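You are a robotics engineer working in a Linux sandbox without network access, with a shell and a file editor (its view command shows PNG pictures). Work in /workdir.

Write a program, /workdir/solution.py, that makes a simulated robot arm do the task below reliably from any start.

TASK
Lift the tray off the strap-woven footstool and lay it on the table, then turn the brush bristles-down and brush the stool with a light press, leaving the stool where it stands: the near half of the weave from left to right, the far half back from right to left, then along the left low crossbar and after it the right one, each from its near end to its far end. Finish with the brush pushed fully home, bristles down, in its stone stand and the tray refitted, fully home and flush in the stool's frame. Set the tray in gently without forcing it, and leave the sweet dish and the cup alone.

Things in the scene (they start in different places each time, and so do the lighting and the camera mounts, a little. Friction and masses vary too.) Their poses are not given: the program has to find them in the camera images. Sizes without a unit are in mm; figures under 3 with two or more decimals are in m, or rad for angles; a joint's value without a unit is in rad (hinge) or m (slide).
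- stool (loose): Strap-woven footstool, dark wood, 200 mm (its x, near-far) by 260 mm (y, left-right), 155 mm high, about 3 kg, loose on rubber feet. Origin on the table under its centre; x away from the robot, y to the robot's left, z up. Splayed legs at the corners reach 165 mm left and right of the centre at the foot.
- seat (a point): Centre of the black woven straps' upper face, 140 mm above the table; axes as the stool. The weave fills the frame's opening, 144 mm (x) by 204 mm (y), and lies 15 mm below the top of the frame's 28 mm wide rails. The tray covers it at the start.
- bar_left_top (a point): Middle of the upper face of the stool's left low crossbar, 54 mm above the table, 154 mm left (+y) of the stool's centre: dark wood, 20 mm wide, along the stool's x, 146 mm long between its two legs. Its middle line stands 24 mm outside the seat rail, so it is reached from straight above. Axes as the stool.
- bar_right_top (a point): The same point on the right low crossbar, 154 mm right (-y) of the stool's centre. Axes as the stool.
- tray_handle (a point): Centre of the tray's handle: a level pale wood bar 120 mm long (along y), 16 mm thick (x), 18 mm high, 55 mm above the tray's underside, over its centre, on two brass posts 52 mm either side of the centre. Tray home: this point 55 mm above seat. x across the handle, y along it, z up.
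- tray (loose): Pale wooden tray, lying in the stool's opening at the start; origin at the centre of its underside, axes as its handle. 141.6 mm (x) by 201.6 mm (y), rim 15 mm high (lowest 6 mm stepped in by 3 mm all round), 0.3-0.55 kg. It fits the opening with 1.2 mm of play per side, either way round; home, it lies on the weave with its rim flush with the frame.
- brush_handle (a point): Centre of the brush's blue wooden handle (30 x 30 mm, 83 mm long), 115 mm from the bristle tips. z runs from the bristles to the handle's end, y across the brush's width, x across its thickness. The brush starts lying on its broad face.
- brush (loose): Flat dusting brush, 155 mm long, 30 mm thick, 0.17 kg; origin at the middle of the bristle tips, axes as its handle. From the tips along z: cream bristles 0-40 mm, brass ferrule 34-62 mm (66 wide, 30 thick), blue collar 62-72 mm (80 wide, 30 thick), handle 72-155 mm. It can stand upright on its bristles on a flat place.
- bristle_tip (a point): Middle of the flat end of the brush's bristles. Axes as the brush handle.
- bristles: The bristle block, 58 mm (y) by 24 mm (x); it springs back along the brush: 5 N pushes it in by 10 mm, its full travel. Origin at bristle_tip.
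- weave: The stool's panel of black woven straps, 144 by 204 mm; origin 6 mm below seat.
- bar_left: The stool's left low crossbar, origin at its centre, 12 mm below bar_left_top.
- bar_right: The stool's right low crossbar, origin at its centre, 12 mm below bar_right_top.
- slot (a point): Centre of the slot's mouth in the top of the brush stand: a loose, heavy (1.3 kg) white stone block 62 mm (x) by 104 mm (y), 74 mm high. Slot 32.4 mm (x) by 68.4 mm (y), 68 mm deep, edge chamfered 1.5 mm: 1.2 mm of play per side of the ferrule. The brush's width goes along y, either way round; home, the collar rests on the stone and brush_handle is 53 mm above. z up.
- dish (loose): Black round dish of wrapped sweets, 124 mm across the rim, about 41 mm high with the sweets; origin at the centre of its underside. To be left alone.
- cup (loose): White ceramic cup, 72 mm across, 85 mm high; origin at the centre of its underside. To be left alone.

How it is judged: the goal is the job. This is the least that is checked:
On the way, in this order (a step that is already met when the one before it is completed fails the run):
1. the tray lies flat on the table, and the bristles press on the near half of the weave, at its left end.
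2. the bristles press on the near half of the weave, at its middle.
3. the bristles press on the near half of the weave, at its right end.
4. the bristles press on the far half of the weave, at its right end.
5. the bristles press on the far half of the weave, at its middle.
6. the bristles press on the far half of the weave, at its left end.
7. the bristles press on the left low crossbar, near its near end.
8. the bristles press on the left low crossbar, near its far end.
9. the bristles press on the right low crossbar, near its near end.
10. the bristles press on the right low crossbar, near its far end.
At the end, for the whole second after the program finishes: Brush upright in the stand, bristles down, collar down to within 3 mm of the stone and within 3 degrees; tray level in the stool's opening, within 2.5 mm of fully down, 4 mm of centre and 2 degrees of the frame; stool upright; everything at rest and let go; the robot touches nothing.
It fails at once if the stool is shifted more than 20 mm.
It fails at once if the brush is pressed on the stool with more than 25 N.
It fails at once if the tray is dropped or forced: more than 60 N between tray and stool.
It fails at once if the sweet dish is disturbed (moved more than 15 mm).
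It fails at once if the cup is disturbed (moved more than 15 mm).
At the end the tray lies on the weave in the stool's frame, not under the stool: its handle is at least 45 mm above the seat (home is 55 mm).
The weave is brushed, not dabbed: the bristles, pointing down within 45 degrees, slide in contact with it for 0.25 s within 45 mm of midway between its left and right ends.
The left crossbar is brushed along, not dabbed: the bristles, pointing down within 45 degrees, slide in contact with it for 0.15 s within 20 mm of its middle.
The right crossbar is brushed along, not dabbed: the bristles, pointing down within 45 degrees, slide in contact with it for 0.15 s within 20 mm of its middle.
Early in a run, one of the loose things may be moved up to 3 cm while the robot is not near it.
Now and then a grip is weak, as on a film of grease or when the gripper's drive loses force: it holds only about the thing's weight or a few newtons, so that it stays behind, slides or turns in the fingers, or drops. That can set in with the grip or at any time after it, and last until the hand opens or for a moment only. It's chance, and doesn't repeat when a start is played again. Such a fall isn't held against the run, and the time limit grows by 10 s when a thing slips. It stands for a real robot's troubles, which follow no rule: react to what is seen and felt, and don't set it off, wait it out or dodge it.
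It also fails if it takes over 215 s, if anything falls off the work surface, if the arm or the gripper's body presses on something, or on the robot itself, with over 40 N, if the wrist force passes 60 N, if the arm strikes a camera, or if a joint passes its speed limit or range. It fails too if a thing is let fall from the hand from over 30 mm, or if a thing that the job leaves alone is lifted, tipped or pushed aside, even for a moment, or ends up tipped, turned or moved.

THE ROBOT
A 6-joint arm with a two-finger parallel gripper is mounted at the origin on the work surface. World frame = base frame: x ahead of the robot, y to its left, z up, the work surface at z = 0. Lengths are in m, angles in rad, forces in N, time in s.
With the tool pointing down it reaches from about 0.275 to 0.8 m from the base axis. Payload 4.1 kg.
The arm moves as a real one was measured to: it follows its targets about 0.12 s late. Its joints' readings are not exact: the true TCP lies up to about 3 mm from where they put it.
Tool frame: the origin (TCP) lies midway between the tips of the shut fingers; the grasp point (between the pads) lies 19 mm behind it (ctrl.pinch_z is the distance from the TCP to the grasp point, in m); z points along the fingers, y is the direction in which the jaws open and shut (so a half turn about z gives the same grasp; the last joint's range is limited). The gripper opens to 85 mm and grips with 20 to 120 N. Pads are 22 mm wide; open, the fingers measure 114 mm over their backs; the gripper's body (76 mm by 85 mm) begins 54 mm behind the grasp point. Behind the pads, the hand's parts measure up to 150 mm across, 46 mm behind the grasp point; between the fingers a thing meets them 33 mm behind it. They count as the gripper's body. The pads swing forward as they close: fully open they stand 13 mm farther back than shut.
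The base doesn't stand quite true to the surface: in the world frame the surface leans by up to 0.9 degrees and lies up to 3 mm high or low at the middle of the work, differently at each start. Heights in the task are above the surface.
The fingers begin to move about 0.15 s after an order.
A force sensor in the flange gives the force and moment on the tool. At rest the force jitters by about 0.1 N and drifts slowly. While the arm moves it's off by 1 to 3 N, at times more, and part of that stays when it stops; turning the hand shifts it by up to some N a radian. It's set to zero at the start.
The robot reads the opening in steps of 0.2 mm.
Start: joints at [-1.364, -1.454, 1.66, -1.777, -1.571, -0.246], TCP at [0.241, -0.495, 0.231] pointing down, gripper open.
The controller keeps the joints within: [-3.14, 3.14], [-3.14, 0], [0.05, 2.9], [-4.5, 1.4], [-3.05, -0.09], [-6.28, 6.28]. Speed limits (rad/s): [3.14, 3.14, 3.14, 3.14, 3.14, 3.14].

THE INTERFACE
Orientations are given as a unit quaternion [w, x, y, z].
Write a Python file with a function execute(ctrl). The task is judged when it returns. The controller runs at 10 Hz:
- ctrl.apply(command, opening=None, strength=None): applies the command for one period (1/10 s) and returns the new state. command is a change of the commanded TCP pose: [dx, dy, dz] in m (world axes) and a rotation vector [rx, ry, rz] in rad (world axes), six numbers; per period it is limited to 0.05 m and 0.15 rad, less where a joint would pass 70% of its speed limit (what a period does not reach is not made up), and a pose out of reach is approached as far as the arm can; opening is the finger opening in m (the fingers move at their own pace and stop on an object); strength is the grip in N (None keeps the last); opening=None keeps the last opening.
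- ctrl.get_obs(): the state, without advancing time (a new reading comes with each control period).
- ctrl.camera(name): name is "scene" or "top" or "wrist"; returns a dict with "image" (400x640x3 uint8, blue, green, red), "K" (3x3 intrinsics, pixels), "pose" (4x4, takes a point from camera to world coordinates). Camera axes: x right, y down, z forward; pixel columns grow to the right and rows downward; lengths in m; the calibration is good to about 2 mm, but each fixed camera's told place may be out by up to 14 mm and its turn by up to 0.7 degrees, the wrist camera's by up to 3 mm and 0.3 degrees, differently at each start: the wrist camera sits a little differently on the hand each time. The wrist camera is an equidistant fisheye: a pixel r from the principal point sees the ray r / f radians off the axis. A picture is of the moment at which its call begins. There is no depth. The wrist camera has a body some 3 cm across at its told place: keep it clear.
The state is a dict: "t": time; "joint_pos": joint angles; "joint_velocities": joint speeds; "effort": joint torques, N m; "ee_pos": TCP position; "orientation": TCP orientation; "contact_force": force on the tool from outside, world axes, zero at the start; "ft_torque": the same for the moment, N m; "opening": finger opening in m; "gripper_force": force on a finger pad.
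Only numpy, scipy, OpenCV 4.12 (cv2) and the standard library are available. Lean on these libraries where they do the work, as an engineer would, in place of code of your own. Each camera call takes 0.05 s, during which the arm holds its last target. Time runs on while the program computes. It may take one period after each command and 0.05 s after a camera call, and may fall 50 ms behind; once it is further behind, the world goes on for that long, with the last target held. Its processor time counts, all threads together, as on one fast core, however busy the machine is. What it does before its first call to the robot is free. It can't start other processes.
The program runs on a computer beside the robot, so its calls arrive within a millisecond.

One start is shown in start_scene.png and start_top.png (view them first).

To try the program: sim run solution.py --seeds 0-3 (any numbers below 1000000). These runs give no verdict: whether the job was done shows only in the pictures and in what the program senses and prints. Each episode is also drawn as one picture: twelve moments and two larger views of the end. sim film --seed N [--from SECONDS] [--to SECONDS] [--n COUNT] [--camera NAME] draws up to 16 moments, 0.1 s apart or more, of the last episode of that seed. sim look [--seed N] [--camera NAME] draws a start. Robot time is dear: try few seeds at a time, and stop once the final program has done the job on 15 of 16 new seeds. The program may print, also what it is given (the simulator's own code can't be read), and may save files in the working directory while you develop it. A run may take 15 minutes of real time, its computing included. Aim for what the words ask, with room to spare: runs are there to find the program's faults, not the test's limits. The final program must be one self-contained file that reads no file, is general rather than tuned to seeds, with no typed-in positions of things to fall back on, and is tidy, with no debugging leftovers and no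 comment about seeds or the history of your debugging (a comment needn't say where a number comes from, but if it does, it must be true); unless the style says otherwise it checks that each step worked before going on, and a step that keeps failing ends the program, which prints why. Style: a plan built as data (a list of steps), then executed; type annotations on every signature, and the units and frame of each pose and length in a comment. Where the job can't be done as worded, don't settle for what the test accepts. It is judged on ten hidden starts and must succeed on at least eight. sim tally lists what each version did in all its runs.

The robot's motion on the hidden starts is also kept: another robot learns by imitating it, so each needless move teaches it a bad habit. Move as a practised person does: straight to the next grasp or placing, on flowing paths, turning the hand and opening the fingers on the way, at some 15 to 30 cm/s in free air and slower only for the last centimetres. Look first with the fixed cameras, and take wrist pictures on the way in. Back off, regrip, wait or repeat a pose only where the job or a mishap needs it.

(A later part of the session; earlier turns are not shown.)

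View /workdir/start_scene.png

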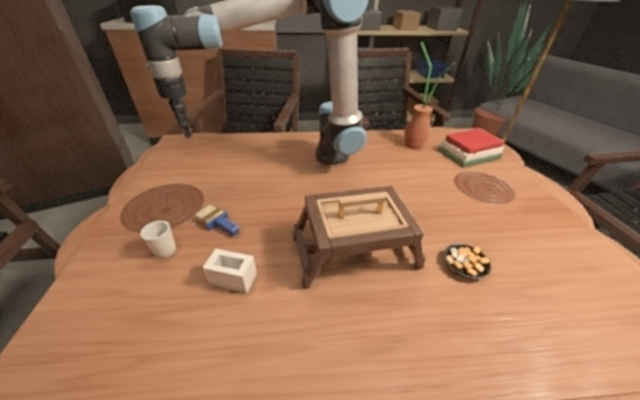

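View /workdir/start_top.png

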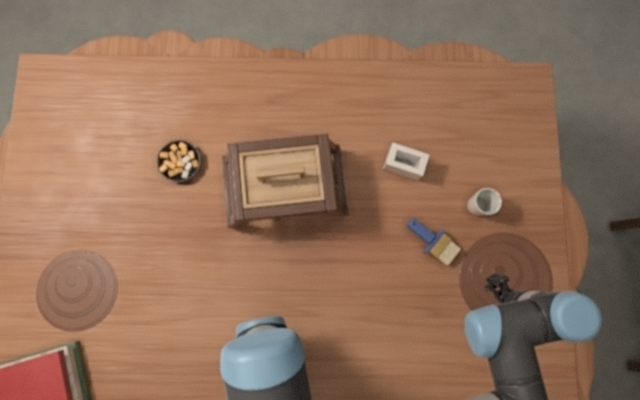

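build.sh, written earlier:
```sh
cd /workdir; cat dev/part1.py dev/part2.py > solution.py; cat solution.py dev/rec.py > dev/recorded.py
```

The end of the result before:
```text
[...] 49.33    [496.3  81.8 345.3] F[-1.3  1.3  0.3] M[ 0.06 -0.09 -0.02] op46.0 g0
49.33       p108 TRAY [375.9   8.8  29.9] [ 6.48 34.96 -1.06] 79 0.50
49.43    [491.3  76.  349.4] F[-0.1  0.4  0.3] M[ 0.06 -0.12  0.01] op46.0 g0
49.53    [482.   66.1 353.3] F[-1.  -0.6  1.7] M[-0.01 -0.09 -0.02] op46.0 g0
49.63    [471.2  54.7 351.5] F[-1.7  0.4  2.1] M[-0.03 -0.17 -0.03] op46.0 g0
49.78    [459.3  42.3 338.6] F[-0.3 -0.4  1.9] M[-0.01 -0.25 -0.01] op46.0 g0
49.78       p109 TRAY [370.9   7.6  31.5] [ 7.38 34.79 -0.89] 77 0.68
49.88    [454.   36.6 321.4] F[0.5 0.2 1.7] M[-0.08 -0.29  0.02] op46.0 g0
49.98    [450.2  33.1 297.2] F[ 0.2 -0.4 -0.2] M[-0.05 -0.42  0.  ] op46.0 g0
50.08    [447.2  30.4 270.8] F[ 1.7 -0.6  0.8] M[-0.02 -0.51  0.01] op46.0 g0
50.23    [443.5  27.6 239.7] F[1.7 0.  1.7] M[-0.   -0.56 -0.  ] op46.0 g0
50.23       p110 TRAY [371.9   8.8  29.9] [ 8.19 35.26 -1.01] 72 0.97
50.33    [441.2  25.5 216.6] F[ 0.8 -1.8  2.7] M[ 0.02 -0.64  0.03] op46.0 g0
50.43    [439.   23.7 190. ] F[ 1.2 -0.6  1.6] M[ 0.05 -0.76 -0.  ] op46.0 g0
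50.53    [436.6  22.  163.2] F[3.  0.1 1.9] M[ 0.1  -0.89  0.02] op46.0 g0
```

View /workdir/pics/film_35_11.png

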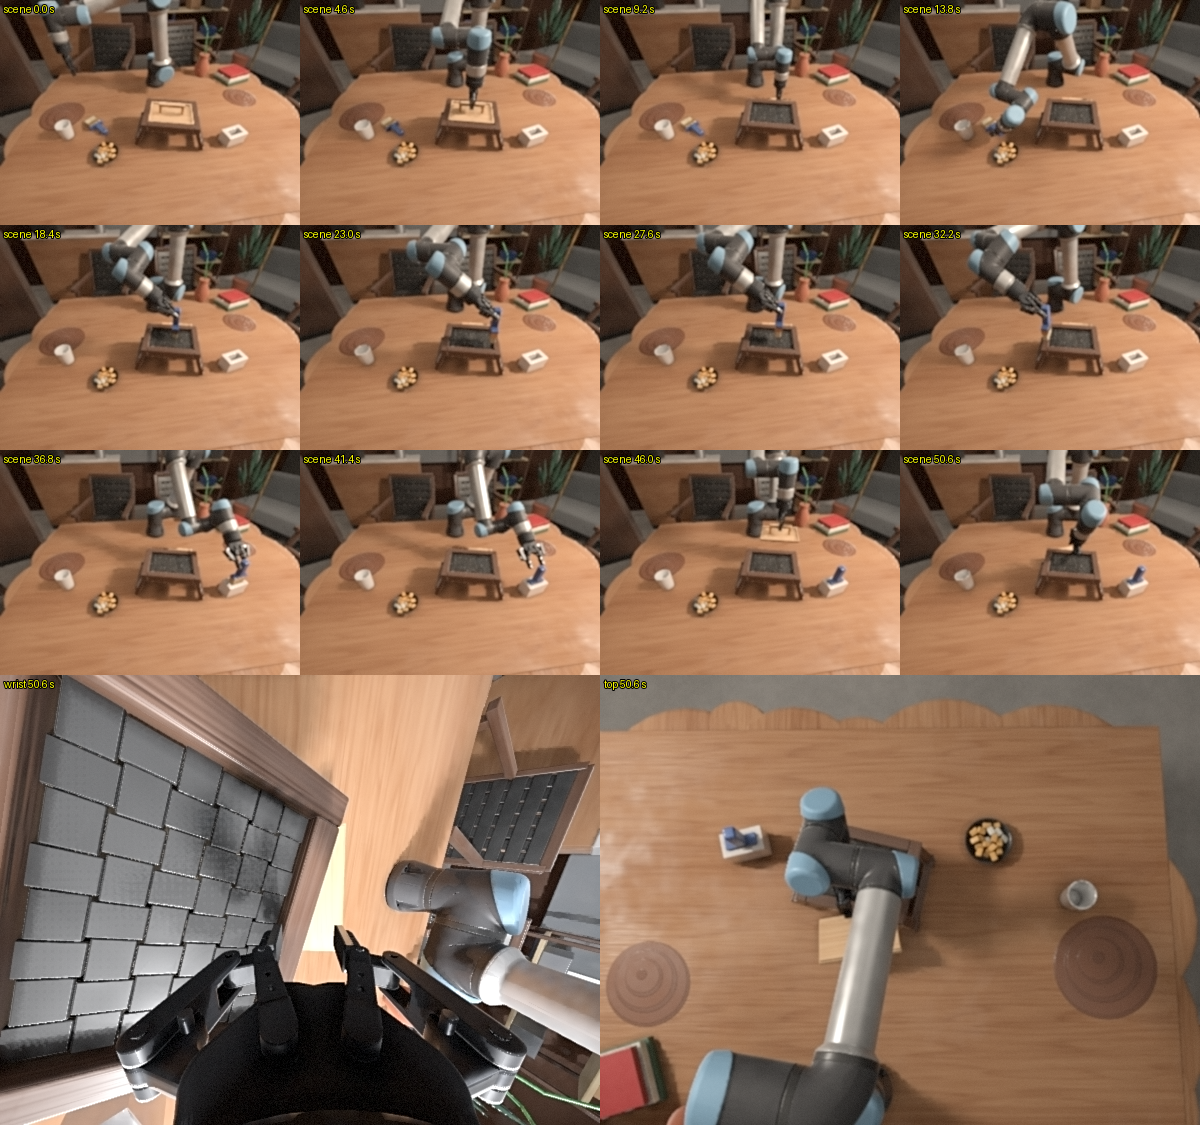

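```bash
cd /workdir && python3 dev/show.py 14 23.9 34.5 f | cut -c1-110; python3 dev/show.py 14 37.5 41.5 fo | cut -c1-110; python3 dev/pv.py 14 75 76 77 82
```

View /workdir/pics/z.png

```text
23.95       p55 held BRUSH [ -5.   -0.  116.2] [-0.  51.7 -0. ] 154 0.86
24.40       p56 held PRESSED_BRUSH [ -5.3  -0.  116.1] [-0.  51.5 -0. ] 10 0.00
24.85       p57 held PRESSED_BRUSH [ -5.3  -0.  116.1] [-0.  51.5 -0. ] 6 0.00
25.30       p58 held PRESSED_BRUSH [ -5.3  -0.  116.1] [-0.  51.5 -0. ] 6 0.00
25.75       p59 held PRESSED_BRUSH [ -5.3  -0.  116.1] [-0.  51.5 -0. ] 6 0.00
26.20       p60 held PRESSED_BRUSH [ -5.3  -0.  116.1] [-0.  51.5 -0. ] 8 0.00
26.65       p61 held PRESSED_BRUSH [ -3.8   0.2 116. ] [ 0.  51.9  0. ] 190 0.75
27.10       p62 held BRUSH [ -4.8   0.2 115.6] [ 0.  52.6  0. ] 241 0.54
27.10       p62 held BRUSH [ -4.    0.3 115.9] [ 0.1 52.9  0.1] 241 0.72
27.55       p63 held BRUSH [ -3.8   0.4 116.1] [ 0.1 52.9  0.1] 239 0.89
28.00       p64 held BRUSH [ -3.5   0.5 116.1] [ 0.2 52.9  0.2] 239 0.91
28.45       p65 held BRUSH [ -3.7   0.5 115.9] [ 0.2 53.2  0.2] 239 0.95
28.90       p66 held BRUSH [ -3.6   0.5 115.9] [ 0.3 53.3  0.3] 239 0.91
29.35       p67 held PRESSED_BRUSH [ -3.6   0.5 116. ] [ 0.2 52.5  0.2] 188 0.93
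29.80       p68 held PRESSED_BRUSH [ -3.4   0.5 116.1] [ 0.2 53.1  0.3] 188 0.83
30.25       p69 held PRESSED_BRUSH [ -3.3   0.4 116.2] [ 0.2 53.   0.2] 188 0.93
30.70       p70 held PRESSED_BRUSH [ -3.2   0.5 116.2] [ 0.2 52.5  0.3] 188 0.88
31.15       p71 held PRESSED_BRUSH [ -3.1   0.4 116.4] [ 0.2 52.7  0.2] 188 0.90
31.60       p72 held PRESSED_BRUSH [ -3.6   0.5 116.2] [ 0.2 52.2  0.2] 188 0.86
32.05       p73 held BRUSH [ -3.1   0.6 116.2] [ 0.3 53.4  0.3] 239 0.87
32.50       p74 held BRUSH [ -2.5   0.5 116.5] [ 0.3 53.3  0.3] 239 0.84
32.95       p75 held BRUSH [ -2.8   0.6 116.3] [ 0.3 53.4  0.4] 239 0.76
33.10       p75 STAND [614.9 300.8   0. ] [10.98 -0.03  0.02] 109 0.70
33.10       p75 STAND [614.9 300.7   0. ] [10.99 -0.03  0.02] 109 0.72
33.40       p76 held BRUSH [ -2.8   0.6 116.5] [ 0.3 53.1  0.4] 239 0.83
33.55       p76 STAND [616.9 308.3  -4.8] [11.78 -0.08  0.02] 175 0.69
33.55       p76 STAND [617.  308.4  -4.9] [12.11 -0.08  0.04] 174 0.69
33.85       p77 held BRUSH [ -3.    0.6 116.5] [ 0.4 52.9  0.4] 239 0.93
34.00       p77 STAND [615.2 307.7  -5.2] [12.91  0.01  0.04] 141 0.55
34.00       p77 STAND [615.1 307.6  -5.1] [12.93  0.02  0.05] 141 0.57
34.00       p77 STAND [628.8 310.8  -5.4] [13.22  0.04  0.04] 144 0.50
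34.00       p77 STAND [615.  307.5  -5. ] [12.93  0.03  0.04] 152 0.55
34.30       p78 held PRESSED_BRUSH [ -2.9   0.5 116.7] [ 0.3 52.7  0.3] 188 0.80
37.60    [619.1 307.2 219.6] F[-2.8  1.9 -2.7] M[-0.31  1.57 -0.03] op28.9 g63
37.60       p85 STAND [615.1 305.4  -6.1] [13.3  -0.04  0.  ] 107 0.89
37.70    [618.8 306.7 211.8] F[-3.3  1.7 -5.2] M[-0.33  1.62 -0.03] op28.9 g63
37.80    [618.5 306.1 202.7] F[-2.2  1.3 -3.4] M[-0.36  1.65 -0.03] op28.9 g63
37.90    [618.2 305.8 194.4] F[-3.6  1.4 -3.1] M[-0.39  1.65 -0.06] op28.9 g63
37.90       p86 held PRESSED_BRUSH [ -3.    0.5 116.7] [ 0.3 52.5  0.3] 188 0.88
38.05    [618.  305.6 186.2] F[-3.7  2.1 -2.6] M[-0.36  1.61 -0.03] op28.9 g63
38.15    [617.9 305.6 181. ] F[-2.9  1.2 -3.7] M[-0.36  1.66 -0.04] op28.9 g63
38.25    [617.9 305.6 176.3] F[-4.1  1.2 -4.2] M[-0.37  1.63 -0.04] op28.9 g63
38.35    [617.9 305.6 171.8] F[-2.8  1.4 -3.7] M[-0.37  1.62 -0.05] op28.9 g63
38.35       p87 held PRESSED_BRUSH [ -3.2   0.5 116.6] [ 0.3 52.2  0.3] 188 0.89
38.50    [617.9 305.6 166.5] F[-3.8  1.9 -3.4] M[-0.34  1.6  -0.05] op28.9 g63
38.60    [617.9 305.6 162.7] F[-2.4  1.4 -3.5] M[-0.36  1.6  -0.04] op28.9 g63
38.70    [617.9 305.6 158.6] F[-3.   1.1 -3.3] M[-0.38  1.64 -0.05] op28.9 g63
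38.80    [617.9 305.6 155.2] F[-3.5  1.8 -3.5] M[-0.36  1.65 -0.04] op28.9 g63
38.80       p88 held PRESSED_BRUSH [ -3.3   0.5 116.5] [ 0.3 52.8  0.3] 188 0.83
38.95    [617.9 305.5 152.2] F[-3.3  2.  -3.3] M[-0.37  1.64 -0.03] op28.9 g63
39.05    [617.9 305.6 150.9] F[-3.1  0.8 -3.4] M[-0.36  1.63 -0.05] op28.9 g63
39.15    [617.9 305.6 149.8] F[-2.9  1.7 -3.4] M[-0.36  1.62 -0.07] op28.9 g63
39.25    [617.9 305.6 149. ] F[-2.9  1.6 -3.1] M[-0.36  1.64 -0.03] op28.9 g63
39.25       p89 held PRESSED_BRUSH [ -3.2   0.5 116.6] [ 0.3 52.7  0.3] 162 0.83
39.40    [617.9 305.6 147.8] F[-3.7  1.6 -3.4] M[-0.35  1.61 -0.05] op28.9 g63
39.50    [617.9 305.6 146.3] F[-2.7  1.6 -3.3] M[-0.37  1.62 -0.02] op28.9 g63
39.60    [617.9 305.6 143.9] F[-3.4  1.3 -2.9] M[-0.35  1.61 -0.04] op28.9 g63
39.70    [618.  305.6 140.5] F[-3.7  2.1 -2.9] M[-0.33  1.55 -0.05] op28.9 g63
39.70       p90 held PRESSED_BRUSH [ -3.3   0.5 116.6] [ 0.3 52.6  0.3] 156 0.81
39.85    [618.  305.6 135.6] F[-2.8  1.8 -3. ] M[-0.31  1.43 -0.07] op28.9 g63
39.95    [618.  305.6 131.8] F[-2.3  1.8 -2.7] M[-0.27  1.33 -0.09] op28.9 g63
40.05    [618.  305.6 128.2] F[-1.6  1.9 -3.3] M[-0.23  1.2  -0.08] op28.9 g63
40.15    [618.  305.5 125.5] F[-2.   1.5 -4.2] M[-0.26  1.22 -0.08] op28.9 g63
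40.15       p91 held PRESSED_BRUSH [ -2.8   0.5 116.6] [ 0.4 52.5  0.4] 142 0.77
40.30    [618.  305.5 123.4] F[-1.4  2.3 -3.4] M[-0.26  1.23 -0.08] op28.9 g63
40.40    [618.  305.6 122.7] F[-1.9  2.  -3.2] M[-0.25  1.22 -0.08] op28.9 g63
40.50    [618.1 305.6 122.4] F[-3.2  2.3 -0.2] M[-0.24  0.87 -0.05] op28.9 g63
40.60    [618.2 305.6 122.2] F[-4.3  1.8  3.6] M[-0.29  0.48 -0.03] op28.9 g64
40.60       p92 held PRESSED_BRUSH [ -3.    0.5 116.7] [ 0.3 52.7  0.3] 138 0.68
40.75    [618.3 305.6 122.2] F[-4.2  1.4  3.1] M[-0.33  0.5  -0.06] op28.9 g64
40.85    [618.2 305.6 122.3] F[-3.2  1.3 -1.9] M[-0.27  1.3  -0.05] op34.9 g0
40.95    [618.2 305.6 122.4] F[-3.1  1.4 -1.5] M[-0.27  1.3  -0.03] op49.6 g0
41.05    [617.6 305.5 122.8] F[-2.6  1.7 -1.5] M[-0.27  1.29 -0.03] op60.0 g0
41.15    [614.9 304.8 124.8] F[-2.4  1.4 -2.3] M[-0.27  1.27 -0.03] op60.0 g0
41.25    [609.3 303.5 129.1] F[-2.6  1.7 -2.1] M[-0.28  1.28 -0.03] op60.0 g0
41.35    [601.1 301.6 135.5] F[-3.7  2.  -2.4] M[-0.26  1.28 -0.05] op60.0 g0
41.35       p93 OUTLINED_BRUSH [615.5 305.6  85.8] [-42.37  89.55 124.18] 115 0.82
41.50    [588.9 298.4 144.4] F[-2.7  2.6 -1.8] M[-0.24  1.29  0.02] op60.0 g0
```

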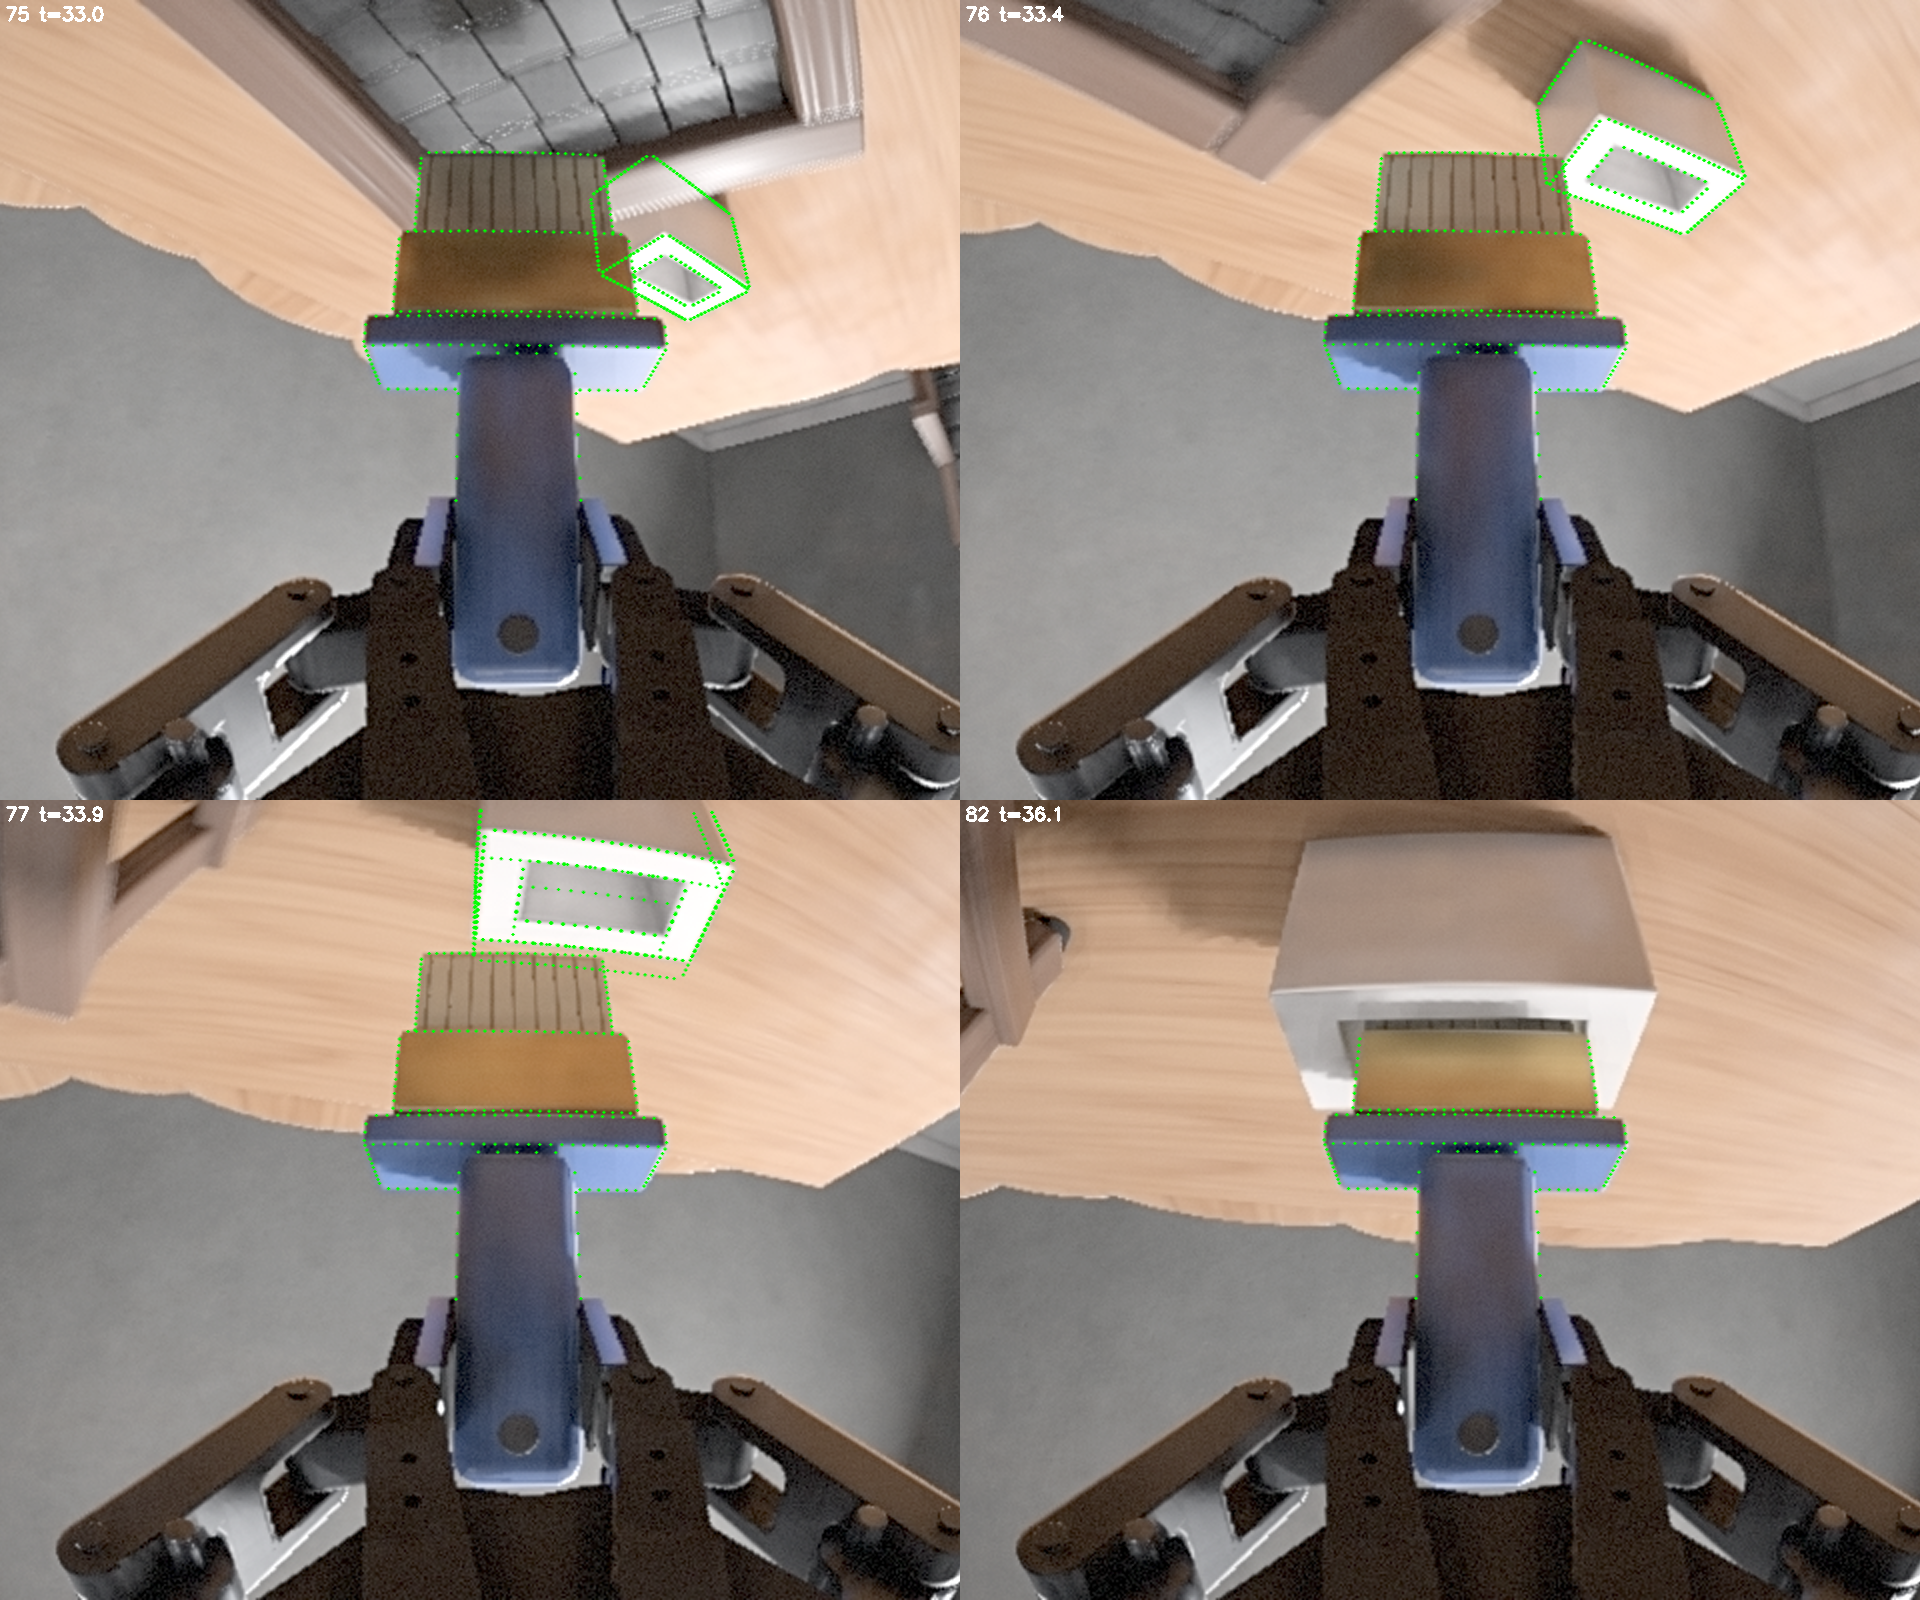

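```bash
cd /workdir && PYTHONPATH=dev python3 - <<'E'
from ed import F
f=F('dev/part2.py')
f.rep("if norm(self.wrench[:3] - self.past[-4][1][:3]) > BUMP:","if min(norm(self.wrench[:3] - self.past[-4][1][:3]), norm(self.wrench_change()[:3])) > BUMP:")
f.rep("""        tracked = fit.good and self.arm.time - thing.sighted < 1.0 and misfit(shape, fit.pose, guess) < 0.005
""","""        tracked = (fit.seen >= 40 and fit.agreed > 0.45 and self.arm.time - thing.sighted < 1.0
                   and misfit(shape, fit.pose, guess) < 0.006)
""")
f.rep("""        if fit.good:
            thing.pose, thing.sighted = fit.pose, self.arm.time
            if shape is SEATED_TRAY:
                self.stool.pose = thing.steady_pose @ shift(z=-SEAT)
        return fit.good
""","""            if not fit.good:
                return False
        thing.pose, thing.sighted = fit.pose, self.arm.time
        if shape is SEATED_TRAY:
            self.stool.pose = thing.steady_pose @ shift(z=-SEAT)
        return True
""")
f.between("    def stand_brush","    def brush_in_stand",'''    def stand_brush(self) -> None:
        def over_slot(height: float) -> Target:
            return self.holding_at(lambda: shift(z=STAND_SOCKET.mouth + height) @ self.brush_home())

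        self.approach(self.scene.stand, over_slot(0.05))
        self.arm.glide(over_slot(0.015), 0.09)
        self.picture, self.picture_time = self.scene.view('wrist'), self.arm.time  # the surest one: near and slow
        self.arm.glide(over_slot(0.003), SLOW)
        self.watched, self.pressing = None, True
        self.insert(self.brush_home, STAND_SOCKET)
        self.let_go()

''')
f.rep("""        if tilt(tray.pose) > 1.1:
            raise Trouble("the tray has overturned")
        tray.pose = nearest_way_round(tray.pose, scene.stool.pose)
""","""        tray.pose = nearest_way_round(tray.pose, scene.stool.pose)
        way_in = np.array([tray.pose @ TRAY_GRASP @ shift(z=-back) for back in (0, 0.04, 0.075)])
        if not comfortable(way_in[0]) or scene.clearance(way_in, 0.046, None, tray).min() < 0:
            tray.lost = True
            raise Trouble("the tray lies where the hand cannot get at it")
""")
f.save()
E
sh dev/build.sh; sim run dev/recorded.py --seeds 7,12-14 2>&1 | grep -v drawn; python3 dev/summ.py 15 16 17 18
```

```text
seed 7: ran (47.93 s, 0.07 s of it while the program computed)
  peaks (forces smoothed over 0.04 s; joint_speed as a share of its limit): {'wrist_N': 18.94, 'joint_speed': 0.61}
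  printed:
    Done in 46.6 s.
    /workdir/runs/r016.pkl end t=46.6
seed 12: ran (54.56 s, 0.46 s of it while the program computed)
  peaks (forces smoothed over 0.04 s; joint_speed as a share of its limit): {'wrist_N': 7.79, 'joint_speed': 0.44}
  printed:
    Done in 53.3 s.
    /workdir/runs/r018.pkl end t=53.3
seed 13: ran (46.95 s, 0.25 s of it while the program computed)
  peaks (forces smoothed over 0.04 s; joint_speed as a share of its limit): {'wrist_N': 18.34, 'joint_speed': 0.42}
  printed:
    Done in 45.6 s.
    /workdir/runs/r017.pkl end t=45.6
seed 14: ran (48.08 s, 0.23 s of it while the program computed)
  peaks (forces smoothed over 0.04 s; joint_speed as a share of its limit): {'wrist_N': 18.3, 'joint_speed': 0.65}
  printed:
    Done in 46.8 s.
    /workdir/runs/r015.pkl end t=46.8
4 run
15 T46.8 travels 9 lower 1.9s Fz19 M0.0 td-0.7 td2.8 td1.6 td-0.2 lower 3.0s Fz9 M0.4 lower 2.8s Fz2 M0.1 dips [] grip [-4.4, 115.2, np.float64(45.5)] [-4.4, 115.1, np.float64(45.7)] vmax 0.28
16 T46.6 travels 9 lower 1.5s Fz19 M0.0 td1.6 td-1.3 td1.5 td0.3 lower 2.9s Fz6 M0.3 lower 2.8s Fz4 M0.1 dips [] grip [-6.3, 114.9, np.float64(44.3)] [-5.5, 114.8, np.float64(45.0)] vmax 0.27
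17 T45.6 travels 9 lower 1.2s Fz20 M0.0 td1.4 td-1.7 td0.1 td2.5 lower 3.1s Fz9 M0.6 lower 2.8s Fz2 M0.2 dips [] grip [-3.7, 115.1, np.float64(46.1)] [-3.8, 115.3, np.float64(46.0)] vmax 0.28
18 T53.3 travels 10 lower 2.0s Fz5 M0.0 td4.3 td0.7 td1.9 td-0.8 td-1.1 lower 3.0s Fz6 M0.1 lower 2.8s Fz5 M0.1 dips [] grip [-8.7, 120.3, np.float64(65.3)] [-10.6, 117.2, np.float64(46.6)] vmax 0.28
```

```bash
cd /workdir && python3 dev/show.py 18 9 24 ef | cut -c1-130 | grep -v "await\|> hold"; python3 - <<'E'
import sys;sys.path.insert(0,'dev')
from tools import *
sys.path.insert(0,'.');import solution as S
r=load(18);c=[c for c in r['pics'] if c['held']=='brush'][0]
for k,v in c['poses'].items():print(k,fmt(v if k!='brush' else v@S.inv(S.BRUSH.rest)))
E
sim film --seed 12 --from 9.5 --to 22 --n 12 --camera scene
```

```text
9.26 < lower True
9.26 > let_go
9.26 > open_fingers
9.56 < open_fingers tray
9.96       p21 TRAY [300.1  99.7  -2.9] [-9.59 -0.46 -0.11] 74 0.93
9.96       p22 STOOL [538.8  37.6  -0.9] [-9.49  0.   -0.  ] 318 0.72
9.96 > take_brush
9.96 > choose_brush_grasp
9.96 < choose_brush_grasp (array([[ 4.22618262e-01,  1.10990693e-16, -9.06307787e-01,        -8
9.96 > take brush 0.03 60.0
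9.96 > approach brush
9.96 > travel
11.26       p25 BRUSH [ 460.  -368.8   16.5] [-140.46    0.      0.  ] 19 0.00
11.71       p26 BRUSH [ 455.8 -364.1   17.5] [-136.88   -0.01    0.03] 236 0.88
11.71       p26 BRUSH [ 455.6 -363.7   18. ] [-136.68   -0.01    0.03] 234 0.88
12.16       p27 BRUSH [ 456.4 -363.8   16.7] [-136.4    -0.02    0.01] 256 0.86
12.61       p28 BRUSH [ 456.5 -363.8   16. ] [-136.43   -0.06    0.02] 257 0.84
13.06       p29 BRUSH [ 456.4 -364.2   15.6] [-136.8    -0.      0.01] 249 0.76
13.36 > close_on brush 0.03 60.0
13.91       p31 held BRUSH [ -8.7   0.1 120.3] [ 0.  65.3  0.1] 239 0.77
13.91       p32 STOOL [538.8  37.7  -0.9] [-9.64  0.   -0.  ] 318 0.76
13.91 > rise 0.04
14.31       p33 held BRUSH [ -8.6   0.  120.4] [ 0.1 65.3  0.1] 239 0.71
14.31 > regrip_brush
14.31 > standing_place
14.31 > travel
14.76       p34 held BRUSH [ -8.2   0.1 120.2] [ 0.  65.7  0.1] 239 0.80
15.21       p35 held BRUSH [ -8.2   0.  120.3] [ 0.1 65.9  0.1] 239 0.81
15.66       p36 held BRUSH [ -8.7  -0.1 120.3] [ 0.2 65.6  0.3] 239 0.89
16.11       p37 held BRUSH [ -8.1  -0.1 120.3] [ 0.2 65.8  0.3] 239 0.91
16.11 > touch_down 1.5
16.56       p38 held PRESSED_BRUSH [ -8.3  -0.  120. ] [ 0.2 65.5  0.2] 188 0.76
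17.01       p39 held PRESSED_BRUSH [ -8.4  -0.1 120. ] [ 0.2 65.7  0.2] 188 0.83
17.16 < touch_down (np.float64(0.004288998601285992), array([ 0.13777614,  1.52995601, -0
17.46       p40 held PRESSED_BRUSH [ -8.4  -0.  120. ] [ 0.2 65.6  0.2] 188 0.83
17.61 > open_fingers
17.91 < open_fingers brush
18.16       p41 OUTLINED_BRUSH [ 397.2 -418.6   78.5] [ 17.12  88.84 154.66] 189 0.82
18.61       p42 OUTLINED_BRUSH [ 397.3 -418.7   77.5] [ 21.28  88.69 159.15] 191 0.79
18.81 > close_on brush 0.03 60.0
19.21       p43 held BRUSH [-14.9  -0.2 115.7] [ 0.3 44.1 -0. ] 243 0.81
19.21 > rise 0.04
19.56 > brush_along
19.56 > travel
19.66       p44 held BRUSH [-13.4  -0.2 116.2] [ 0.3 45.8 -0. ] 243 0.85
20.11       p45 held BRUSH [-12.9  -0.3 116.1] [ 0.3 46.1  0. ] 243 0.79
20.56       p46 held BRUSH [-12.7  -0.2 116.1] [ 0.3 46.2  0. ] 243 0.80
21.01       p47 held BRUSH [-12.5  -0.2 116.2] [ 0.3 46.5  0. ] 243 0.79
21.46       p48 held BRUSH [-12.4  -0.3 116.3] [ 0.3 46.5  0. ] 241 0.85
21.91       p49 held BRUSH [-12.4  -0.3 116.4] [ 0.3 46.5 -0. ] 241 0.87
22.06 > touch_down 2.7
22.36       p50 held BRUSH [-12.1  -0.3 116.4] [ 0.3 46.7 -0. ] 241 0.93
22.81       p51 held PRESSED_BRUSH [-12.6  -0.3 116.4] [ 0.3 46.2  0. ] 190 0.88
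23.16 < touch_down (np.float64(0.0006505097256733101), array([-0.25799541,  0.93137362, -
23.26       p52 held PRESSED_BRUSH [-12.7  -0.3 116.4] [ 0.3 46.1  0. ] 190 0.84
23.71       p53 held PRESSED_BRUSH [-12.6  -0.3 116.3] [ 0.3 46.3  0. ] 190 0.85
stool [532.8  45.4  -0.9] [-9.57  0.    0.  ]
tray [300.1  99.7  -2.9] [-9.59 -0.46 -0.11]
brush [ 456.4 -364.2    0.6] [-136.8    -0.      0.01]
stand [ 624.3 -317.3    0. ] [-4.44  0.    0.  ]
cup [ 543.3 -527.3    0. ] [14.28  0.    0.  ]
dish [603.3 291.7   0. ] [0. 0. 0.]
picture: /workdir/pics/part_1_12.png
```

View /workdir/pics/part_1_12.png

```bash
cd /workdir && cat > dev/t26.py <<'E'
from tools import *
import sys;sys.argv=[0,'solution']
from t21 import *
np.set_printoptions(precision=1)
for n in (4,5,6,8,10,11,14,15,16,17,18):
    r=load(n);k=[k for k,c in enumerate(r['pics']) if c['held']=='brush'][0]-1;sc,v=scene(r,k);sc.held=None
    sc.things=[getattr(sc,n) for n in 'stool stand tray brush cup dish'.split()]
    out=[]
    for lean in (35,40,45,50,55,60,65):
        g=S.brush_grasp(np.radians(lean),.008);tc=np.array([sc.brush.steady_pose@g@S.shift(z=-b) for b in (.02,.045,.075)])
        room=sc.clearance(tc,.05,None,sc.brush)
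        sp=S.hand_spheres(.05);C=S.carry(tc,sp[:,:3]);w={t.name:(S.distance_to_boxes(S.carry(S.inv(t.pose),C),t.shape.solid)-sp[:,3]) for t in sc.things if t is not sc.brush}
        nm=min(w,key=lambda x:w[x].min());i=np.unravel_index(w[nm].argmin(),w[nm].shape)
        out.append('%d:%.0f(%s %.0f b%d s%d)'%(lean,room.min()*1e3,nm,w[nm].min()*1e3,*i))
    print(n,*out)
E
python3 dev/t26.py
```

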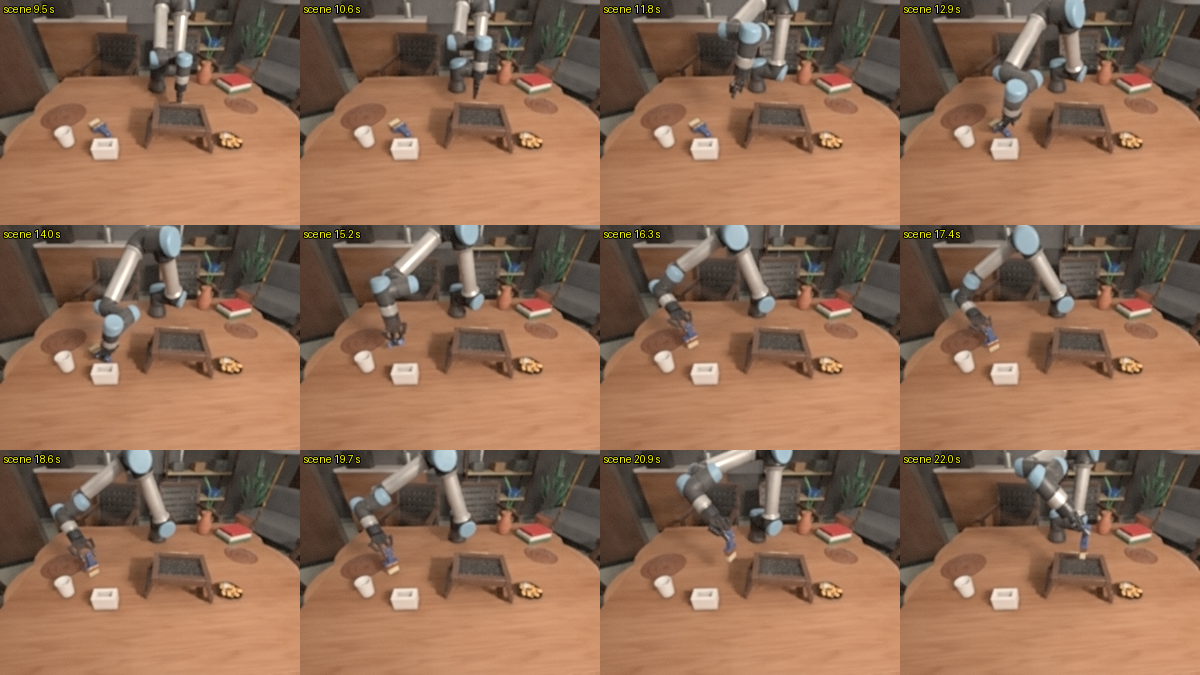

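```text
4 35:-12(stool -12 b1 s11) 40:10(stool 10 b0 s11) 45:21(dish 30 b0 s7) 50:22(dish 35 b0 s7) 55:23(dish 40 b0 s7) 60:23(dish 45 b0 s7) 65:23(dish 50 b0 s7)
5 35:5(stool 5 b2 s11) 40:11(dish 18 b0 s7) 45:12(dish 23 b0 s7) 50:12(dish 28 b0 s7) 55:13(dish 33 b0 s7) 60:13(dish 39 b0 s7) 65:14(dish 45 b0 s7)
6 35:-12(stool -12 b1 s11) 40:13(stool 13 b1 s11) 45:20(stool 34 b0 s11) 50:21(stand 53 b2 s7) 55:22(stand 62 b1 s7) 60:22(stand 69 b1 s7) 65:22(stand 76 b1 s7)
8 35:-7(stand -7 b2 s8) 40:5(stand 5 b0 s9) 45:12(stand 16 b1 s8) 50:13(stand 27 b1 s8) 55:14(stand 38 b1 s8) 60:14(stand 49 b0 s8) 65:15(stand 57 b0 s8)
10 35:11(stand 11 b2 s8) 40:20(stand 25 b2 s8) 45:21(stand 39 b2 s8) 50:21(stand 52 b1 s8) 55:22(stand 63 b1 s8) 60:22(cup 69 b0 s7) 65:23(cup 69 b0 s7)
11 35:3(dish 3 b0 s8) 40:12(dish 12 b0 s7) 45:18(dish 18 b0 s7) 50:18(dish 24 b0 s7) 55:19(dish 30 b0 s7) 60:19(dish 35 b0 s7) 65:20(dish 41 b0 s7)
14 35:-2(dish -2 b0 s7) 40:3(dish 3 b0 s7) 45:9(dish 9 b0 s7) 50:14(dish 14 b0 s7) 55:16(dish 19 b0 s7) 60:17(dish 25 b0 s7) 65:17(dish 30 b0 s7)
15 35:-2(dish -2 b0 s8) 40:6(dish 6 b0 s8) 45:15(dish 15 b0 s8) 50:19(dish 22 b0 s8) 55:20(dish 30 b0 s6) 60:20(dish 35 b0 s6) 65:21(dish 41 b0 s6)
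16 35:1(dish 1 b0 s8) 40:10(dish 10 b0 s8) 45:13(dish 18 b0 s7) 50:14(dish 24 b0 s7) 55:14(dish 30 b0 s7) 60:15(dish 36 b0 s7) 65:15(dish 42 b0 s7)
17 35:-17(stool -17 b1 s11) 40:7(stool 7 b0 s11) 45:18(stool 29 b0 s11) 50:18(stand 35 b1 s7) 55:19(stand 41 b1 s7) 60:20(stand 46 b1 s7) 65:20(stand 50 b0 s7)
18 35:-13(stand -13 b1 s7) 40:-6(stand -6 b1 s7) 45:1(stand 1 b1 s7) 50:8(stand 8 b0 s7) 55:12(stand 12 b0 s7) 60:16(stand 16 b0 s7) 65:20(stand 20 b0 s7)
```

```bash
cd /workdir && cat > dev/t27.py <<'E'
from tools import *
import sys
np.set_printoptions(precision=2,linewidth=220)
for n in map(int,sys.argv[1:]):
    r=load(n);O=r['obs'];t=np.array([o['t'] for o in O]);M=np.array([o['ft_torque'] for o in O]);F=np.array([o['contact_force'] for o in O])
    td=[e for e in r['ev'] if e[2]=='<' and e[3]=='touch_down'][-4:]
    fs=[e for e in r['ev'] if e[2]=='fit' and 'TRAY' in e[3] and e[6]>.9 and e[0]<td[0][0]]
    seat=[e for e in fs if r['pics'][e[1]]['held']][0][4];tab=fs[-1][4]
    st=r['pics'][td[0][1]]['poses']['stool'];yaw=np.arctan2(st[1,0],st[0,0]);Rz=R.from_euler('z',-yaw)
    sl=lambda T:-(Rz.apply(T[:3,2].copy())[:2]@[70,-164])
    print(n,'td',[round(1e3*float(e[4].split('(')[2].split(')')[0]),1) for e in td],'seat pred %.1f table pred %.1f'%(sl(seat),sl(tab)))
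    for j,e in enumerate(td):
        i=np.searchsorted(t,e[0]);N=17 if j<2 else 13
        m=Rz.apply(M[i:i+N]-np.median(M[i-7:i-4],0));f=Rz.apply(F[i:i+N]-np.median(F[i-7:i-4],0))
        if j<2:print('    Mx',m[1:,0],'Fz %.1f %.1f'%(f[2:8,2].mean(),f[8:14,2].mean()))
        else:print('    Mx',m[1:,0],'My %.2f'%m[3:-2,1].mean())
E
python3 dev/t27.py 4 5 6 8 10 11 15 16 17 18
```

```text
4 td [2.2, -0.4, -0.9, 1.5] seat pred 0.3 table pred 0.7
    Mx [0.56 0.54 0.53 0.56 0.44 0.48 0.43 0.54 0.5  0.48 0.48 0.56 0.51 0.49 0.49 0.35] Fz 2.4 2.6
    Mx [0.12 0.15 0.18 0.13 0.23 0.26 0.24 0.17 0.2  0.24 0.22 0.16 0.19 0.24 0.25 0.09] Fz 2.3 1.9
    Mx [0.25 0.29 0.34 0.38 0.39 0.43 0.41 0.41 0.39 0.39 0.4  0.27] My 0.20
    Mx [0.38 0.37 0.36 0.35 0.33 0.34 0.37 0.35 0.38 0.34 0.36 0.24] My 0.19
5 td [0.4, 1.0, 1.8, 0.2] seat pred 0.3 table pred -0.1
    Mx [0.41 0.44 0.51 0.53 0.47 0.46 0.53 0.48 0.44 0.44 0.51 0.46 0.41 0.36 0.41 0.25] Fz 1.9 2.1
    Mx [0.16 0.16 0.14 0.17 0.21 0.25 0.18 0.24 0.25 0.28 0.21 0.27 0.3  0.35 0.31 0.21] Fz 1.4 2.0
    Mx [0.43 0.42 0.42 0.4  0.42 0.41 0.43 0.44 0.44 0.44 0.46 0.35] My 0.12
    Mx [0.25 0.29 0.31 0.32 0.35 0.36 0.4  0.38 0.39 0.39 0.42 0.3 ] My 0.10
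6 td [1.8, -0.9, -0.1, 2.0] seat pred -0.3 table pred -0.6
    Mx [0.55 0.57 0.57 0.52 0.49 0.43 0.54 0.49 0.47 0.45 0.5  0.46 0.42 0.39 0.43 0.24] Fz 2.4 1.8
    Mx [0.14 0.12 0.12 0.2  0.24 0.27 0.19 0.25 0.28 0.26 0.2  0.27 0.28 0.3  0.25 0.18] Fz 1.7 2.0
    Mx [0.34 0.36 0.42 0.44 0.42 0.43 0.43 0.43 0.41 0.43 0.39 0.27] My 0.20
    Mx [0.43 0.41 0.39 0.39 0.39 0.37 0.38 0.36 0.35 0.38 0.37 0.25] My 0.18
8 td [3.0, -1.7, 1.3, -0.9] seat pred -1.5 table pred -2.4
    Mx [ 0.57  0.52  0.47  0.44  0.41  0.3   0.28  0.29  0.31  0.23  0.19  0.22  0.25  0.21  0.13 -0.06] Fz 2.4 1.0
    Mx [0.16 0.14 0.14 0.15 0.13 0.17 0.16 0.22 0.12 0.18 0.19 0.19 0.15 0.21 0.25 0.15] Fz 1.7 2.7
    Mx [0.35 0.32 0.28 0.31 0.32 0.31 0.33 0.26 0.31 0.33 0.37 0.22] My 0.18
    Mx [0.25 0.24 0.31 0.34 0.37 0.39 0.37 0.37 0.32 0.38 0.36 0.25] My 0.20
10 td [0.6, -0.5, 0.1, 2.6] seat pred 0.5 table pred 1.1
    Mx [0.46 0.47 0.55 0.54 0.52 0.53 0.6  0.55 0.54 0.53 0.62 0.57 0.53 0.53 0.57 0.36] Fz 1.7 1.7
    Mx [0.12 0.14 0.11 0.16 0.24 0.25 0.18 0.23 0.23 0.24 0.15 0.19 0.24 0.27 0.21 0.14] Fz 2.5 2.0
    Mx [0.34 0.36 0.37 0.39 0.4  0.4  0.4  0.38 0.37 0.39 0.38 0.25] My 0.21
    Mx [0.46 0.44 0.42 0.38 0.37 0.36 0.36 0.36 0.35 0.36 0.38 0.24] My 0.20
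11 td [1.8, -1.2, 0.9, 4.3] seat pred 0.2 table pred 0.4
    Mx [0.55 0.53 0.51 0.5  0.53 0.47 0.44 0.45 0.51 0.46 0.46 0.46 0.48 0.42 0.42 0.26] Fz 1.9 1.5
    Mx [0.11 0.13 0.17 0.21 0.2  0.26 0.3  0.29 0.2  0.24 0.26 0.27 0.2  0.28 0.3  0.17] Fz 2.0 2.4
    Mx [0.31 0.29 0.33 0.32 0.33 0.33 0.32 0.34 0.33 0.33 0.33 0.19] My 0.16
    Mx [0.48 0.4  0.36 0.3  0.25 0.27 0.27 0.29 0.33 0.31 0.31 0.2 ] My 0.15
15 td [-0.7, 2.8, 1.6, -0.2] seat pred 0.8 table pred 1.9
    Mx [0.27 0.33 0.42 0.44 0.45 0.47 0.55 0.5  0.49 0.49 0.58 0.52 0.51 0.46 0.55 0.34] Fz 2.4 2.1
    Mx [0.23 0.21 0.15 0.16 0.19 0.2  0.14 0.2  0.21 0.21 0.16 0.21 0.26 0.29 0.24 0.17] Fz 2.1 1.8
    Mx [0.41 0.4  0.4  0.39 0.38 0.39 0.38 0.38 0.4  0.39 0.39 0.26] My 0.07
    Mx [0.3  0.32 0.35 0.38 0.4  0.41 0.41 0.41 0.4  0.41 0.41 0.28] My 0.11
16 td [1.6, -1.3, 1.5, 0.3] seat pred -1.5 table pred -2.2
    Mx [0.53 0.54 0.54 0.56 0.48 0.44 0.42 0.43 0.37 0.35 0.34 0.38 0.29 0.23 0.23 0.09] Fz 2.5 2.0
    Mx [0.08 0.08 0.16 0.14 0.25 0.28 0.3  0.21 0.28 0.3  0.31 0.24 0.33 0.38 0.37 0.26] Fz 2.6 2.9
    Mx [0.42 0.4  0.4  0.41 0.4  0.4  0.43 0.41 0.42 0.43 0.45 0.35] My 0.13
    Mx [0.28 0.29 0.32 0.34 0.36 0.38 0.37 0.4  0.4  0.41 0.39 0.28] My 0.12
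17 td [1.4, -1.7, 0.1, 2.5] seat pred 0.1 table pred 0.5
    Mx [0.45 0.48 0.48 0.46 0.43 0.48 0.42 0.42 0.38 0.47 0.38 0.38 0.36 0.42 0.34 0.17] Fz 1.8 1.8
    Mx [0.1  0.11 0.16 0.2  0.27 0.22 0.27 0.27 0.26 0.22 0.26 0.26 0.3  0.21 0.3  0.22] Fz 2.4 2.3
    Mx [0.3  0.32 0.34 0.34 0.38 0.36 0.38 0.36 0.36 0.33 0.36 0.24] My 0.17
    Mx [0.41 0.4  0.37 0.35 0.33 0.33 0.34 0.34 0.33 0.35 0.32 0.22] My 0.16
18 td [0.7, 1.9, -0.8, -1.1] seat pred 0.4 table pred 0.9
    Mx [0.32 0.37 0.37 0.41 0.4  0.47 0.43 0.42 0.42 0.5  0.42 0.43 0.41 0.49 0.43 0.26] Fz 1.5 2.4
    Mx [0.18 0.15 0.17 0.18 0.18 0.13 0.21 0.21 0.21 0.15 0.21 0.19 0.21 0.18 0.27 0.16] Fz 1.2 1.0
    Mx [0.28 0.3  0.33 0.39 0.43 0.46 0.5  0.43 0.45 0.49 0.49 0.37] My 0.13
    Mx [0.24 0.23 0.3  0.37 0.41 0.45 0.39 0.42 0.41 0.43 0.4  0.3 ] My 0.13
```

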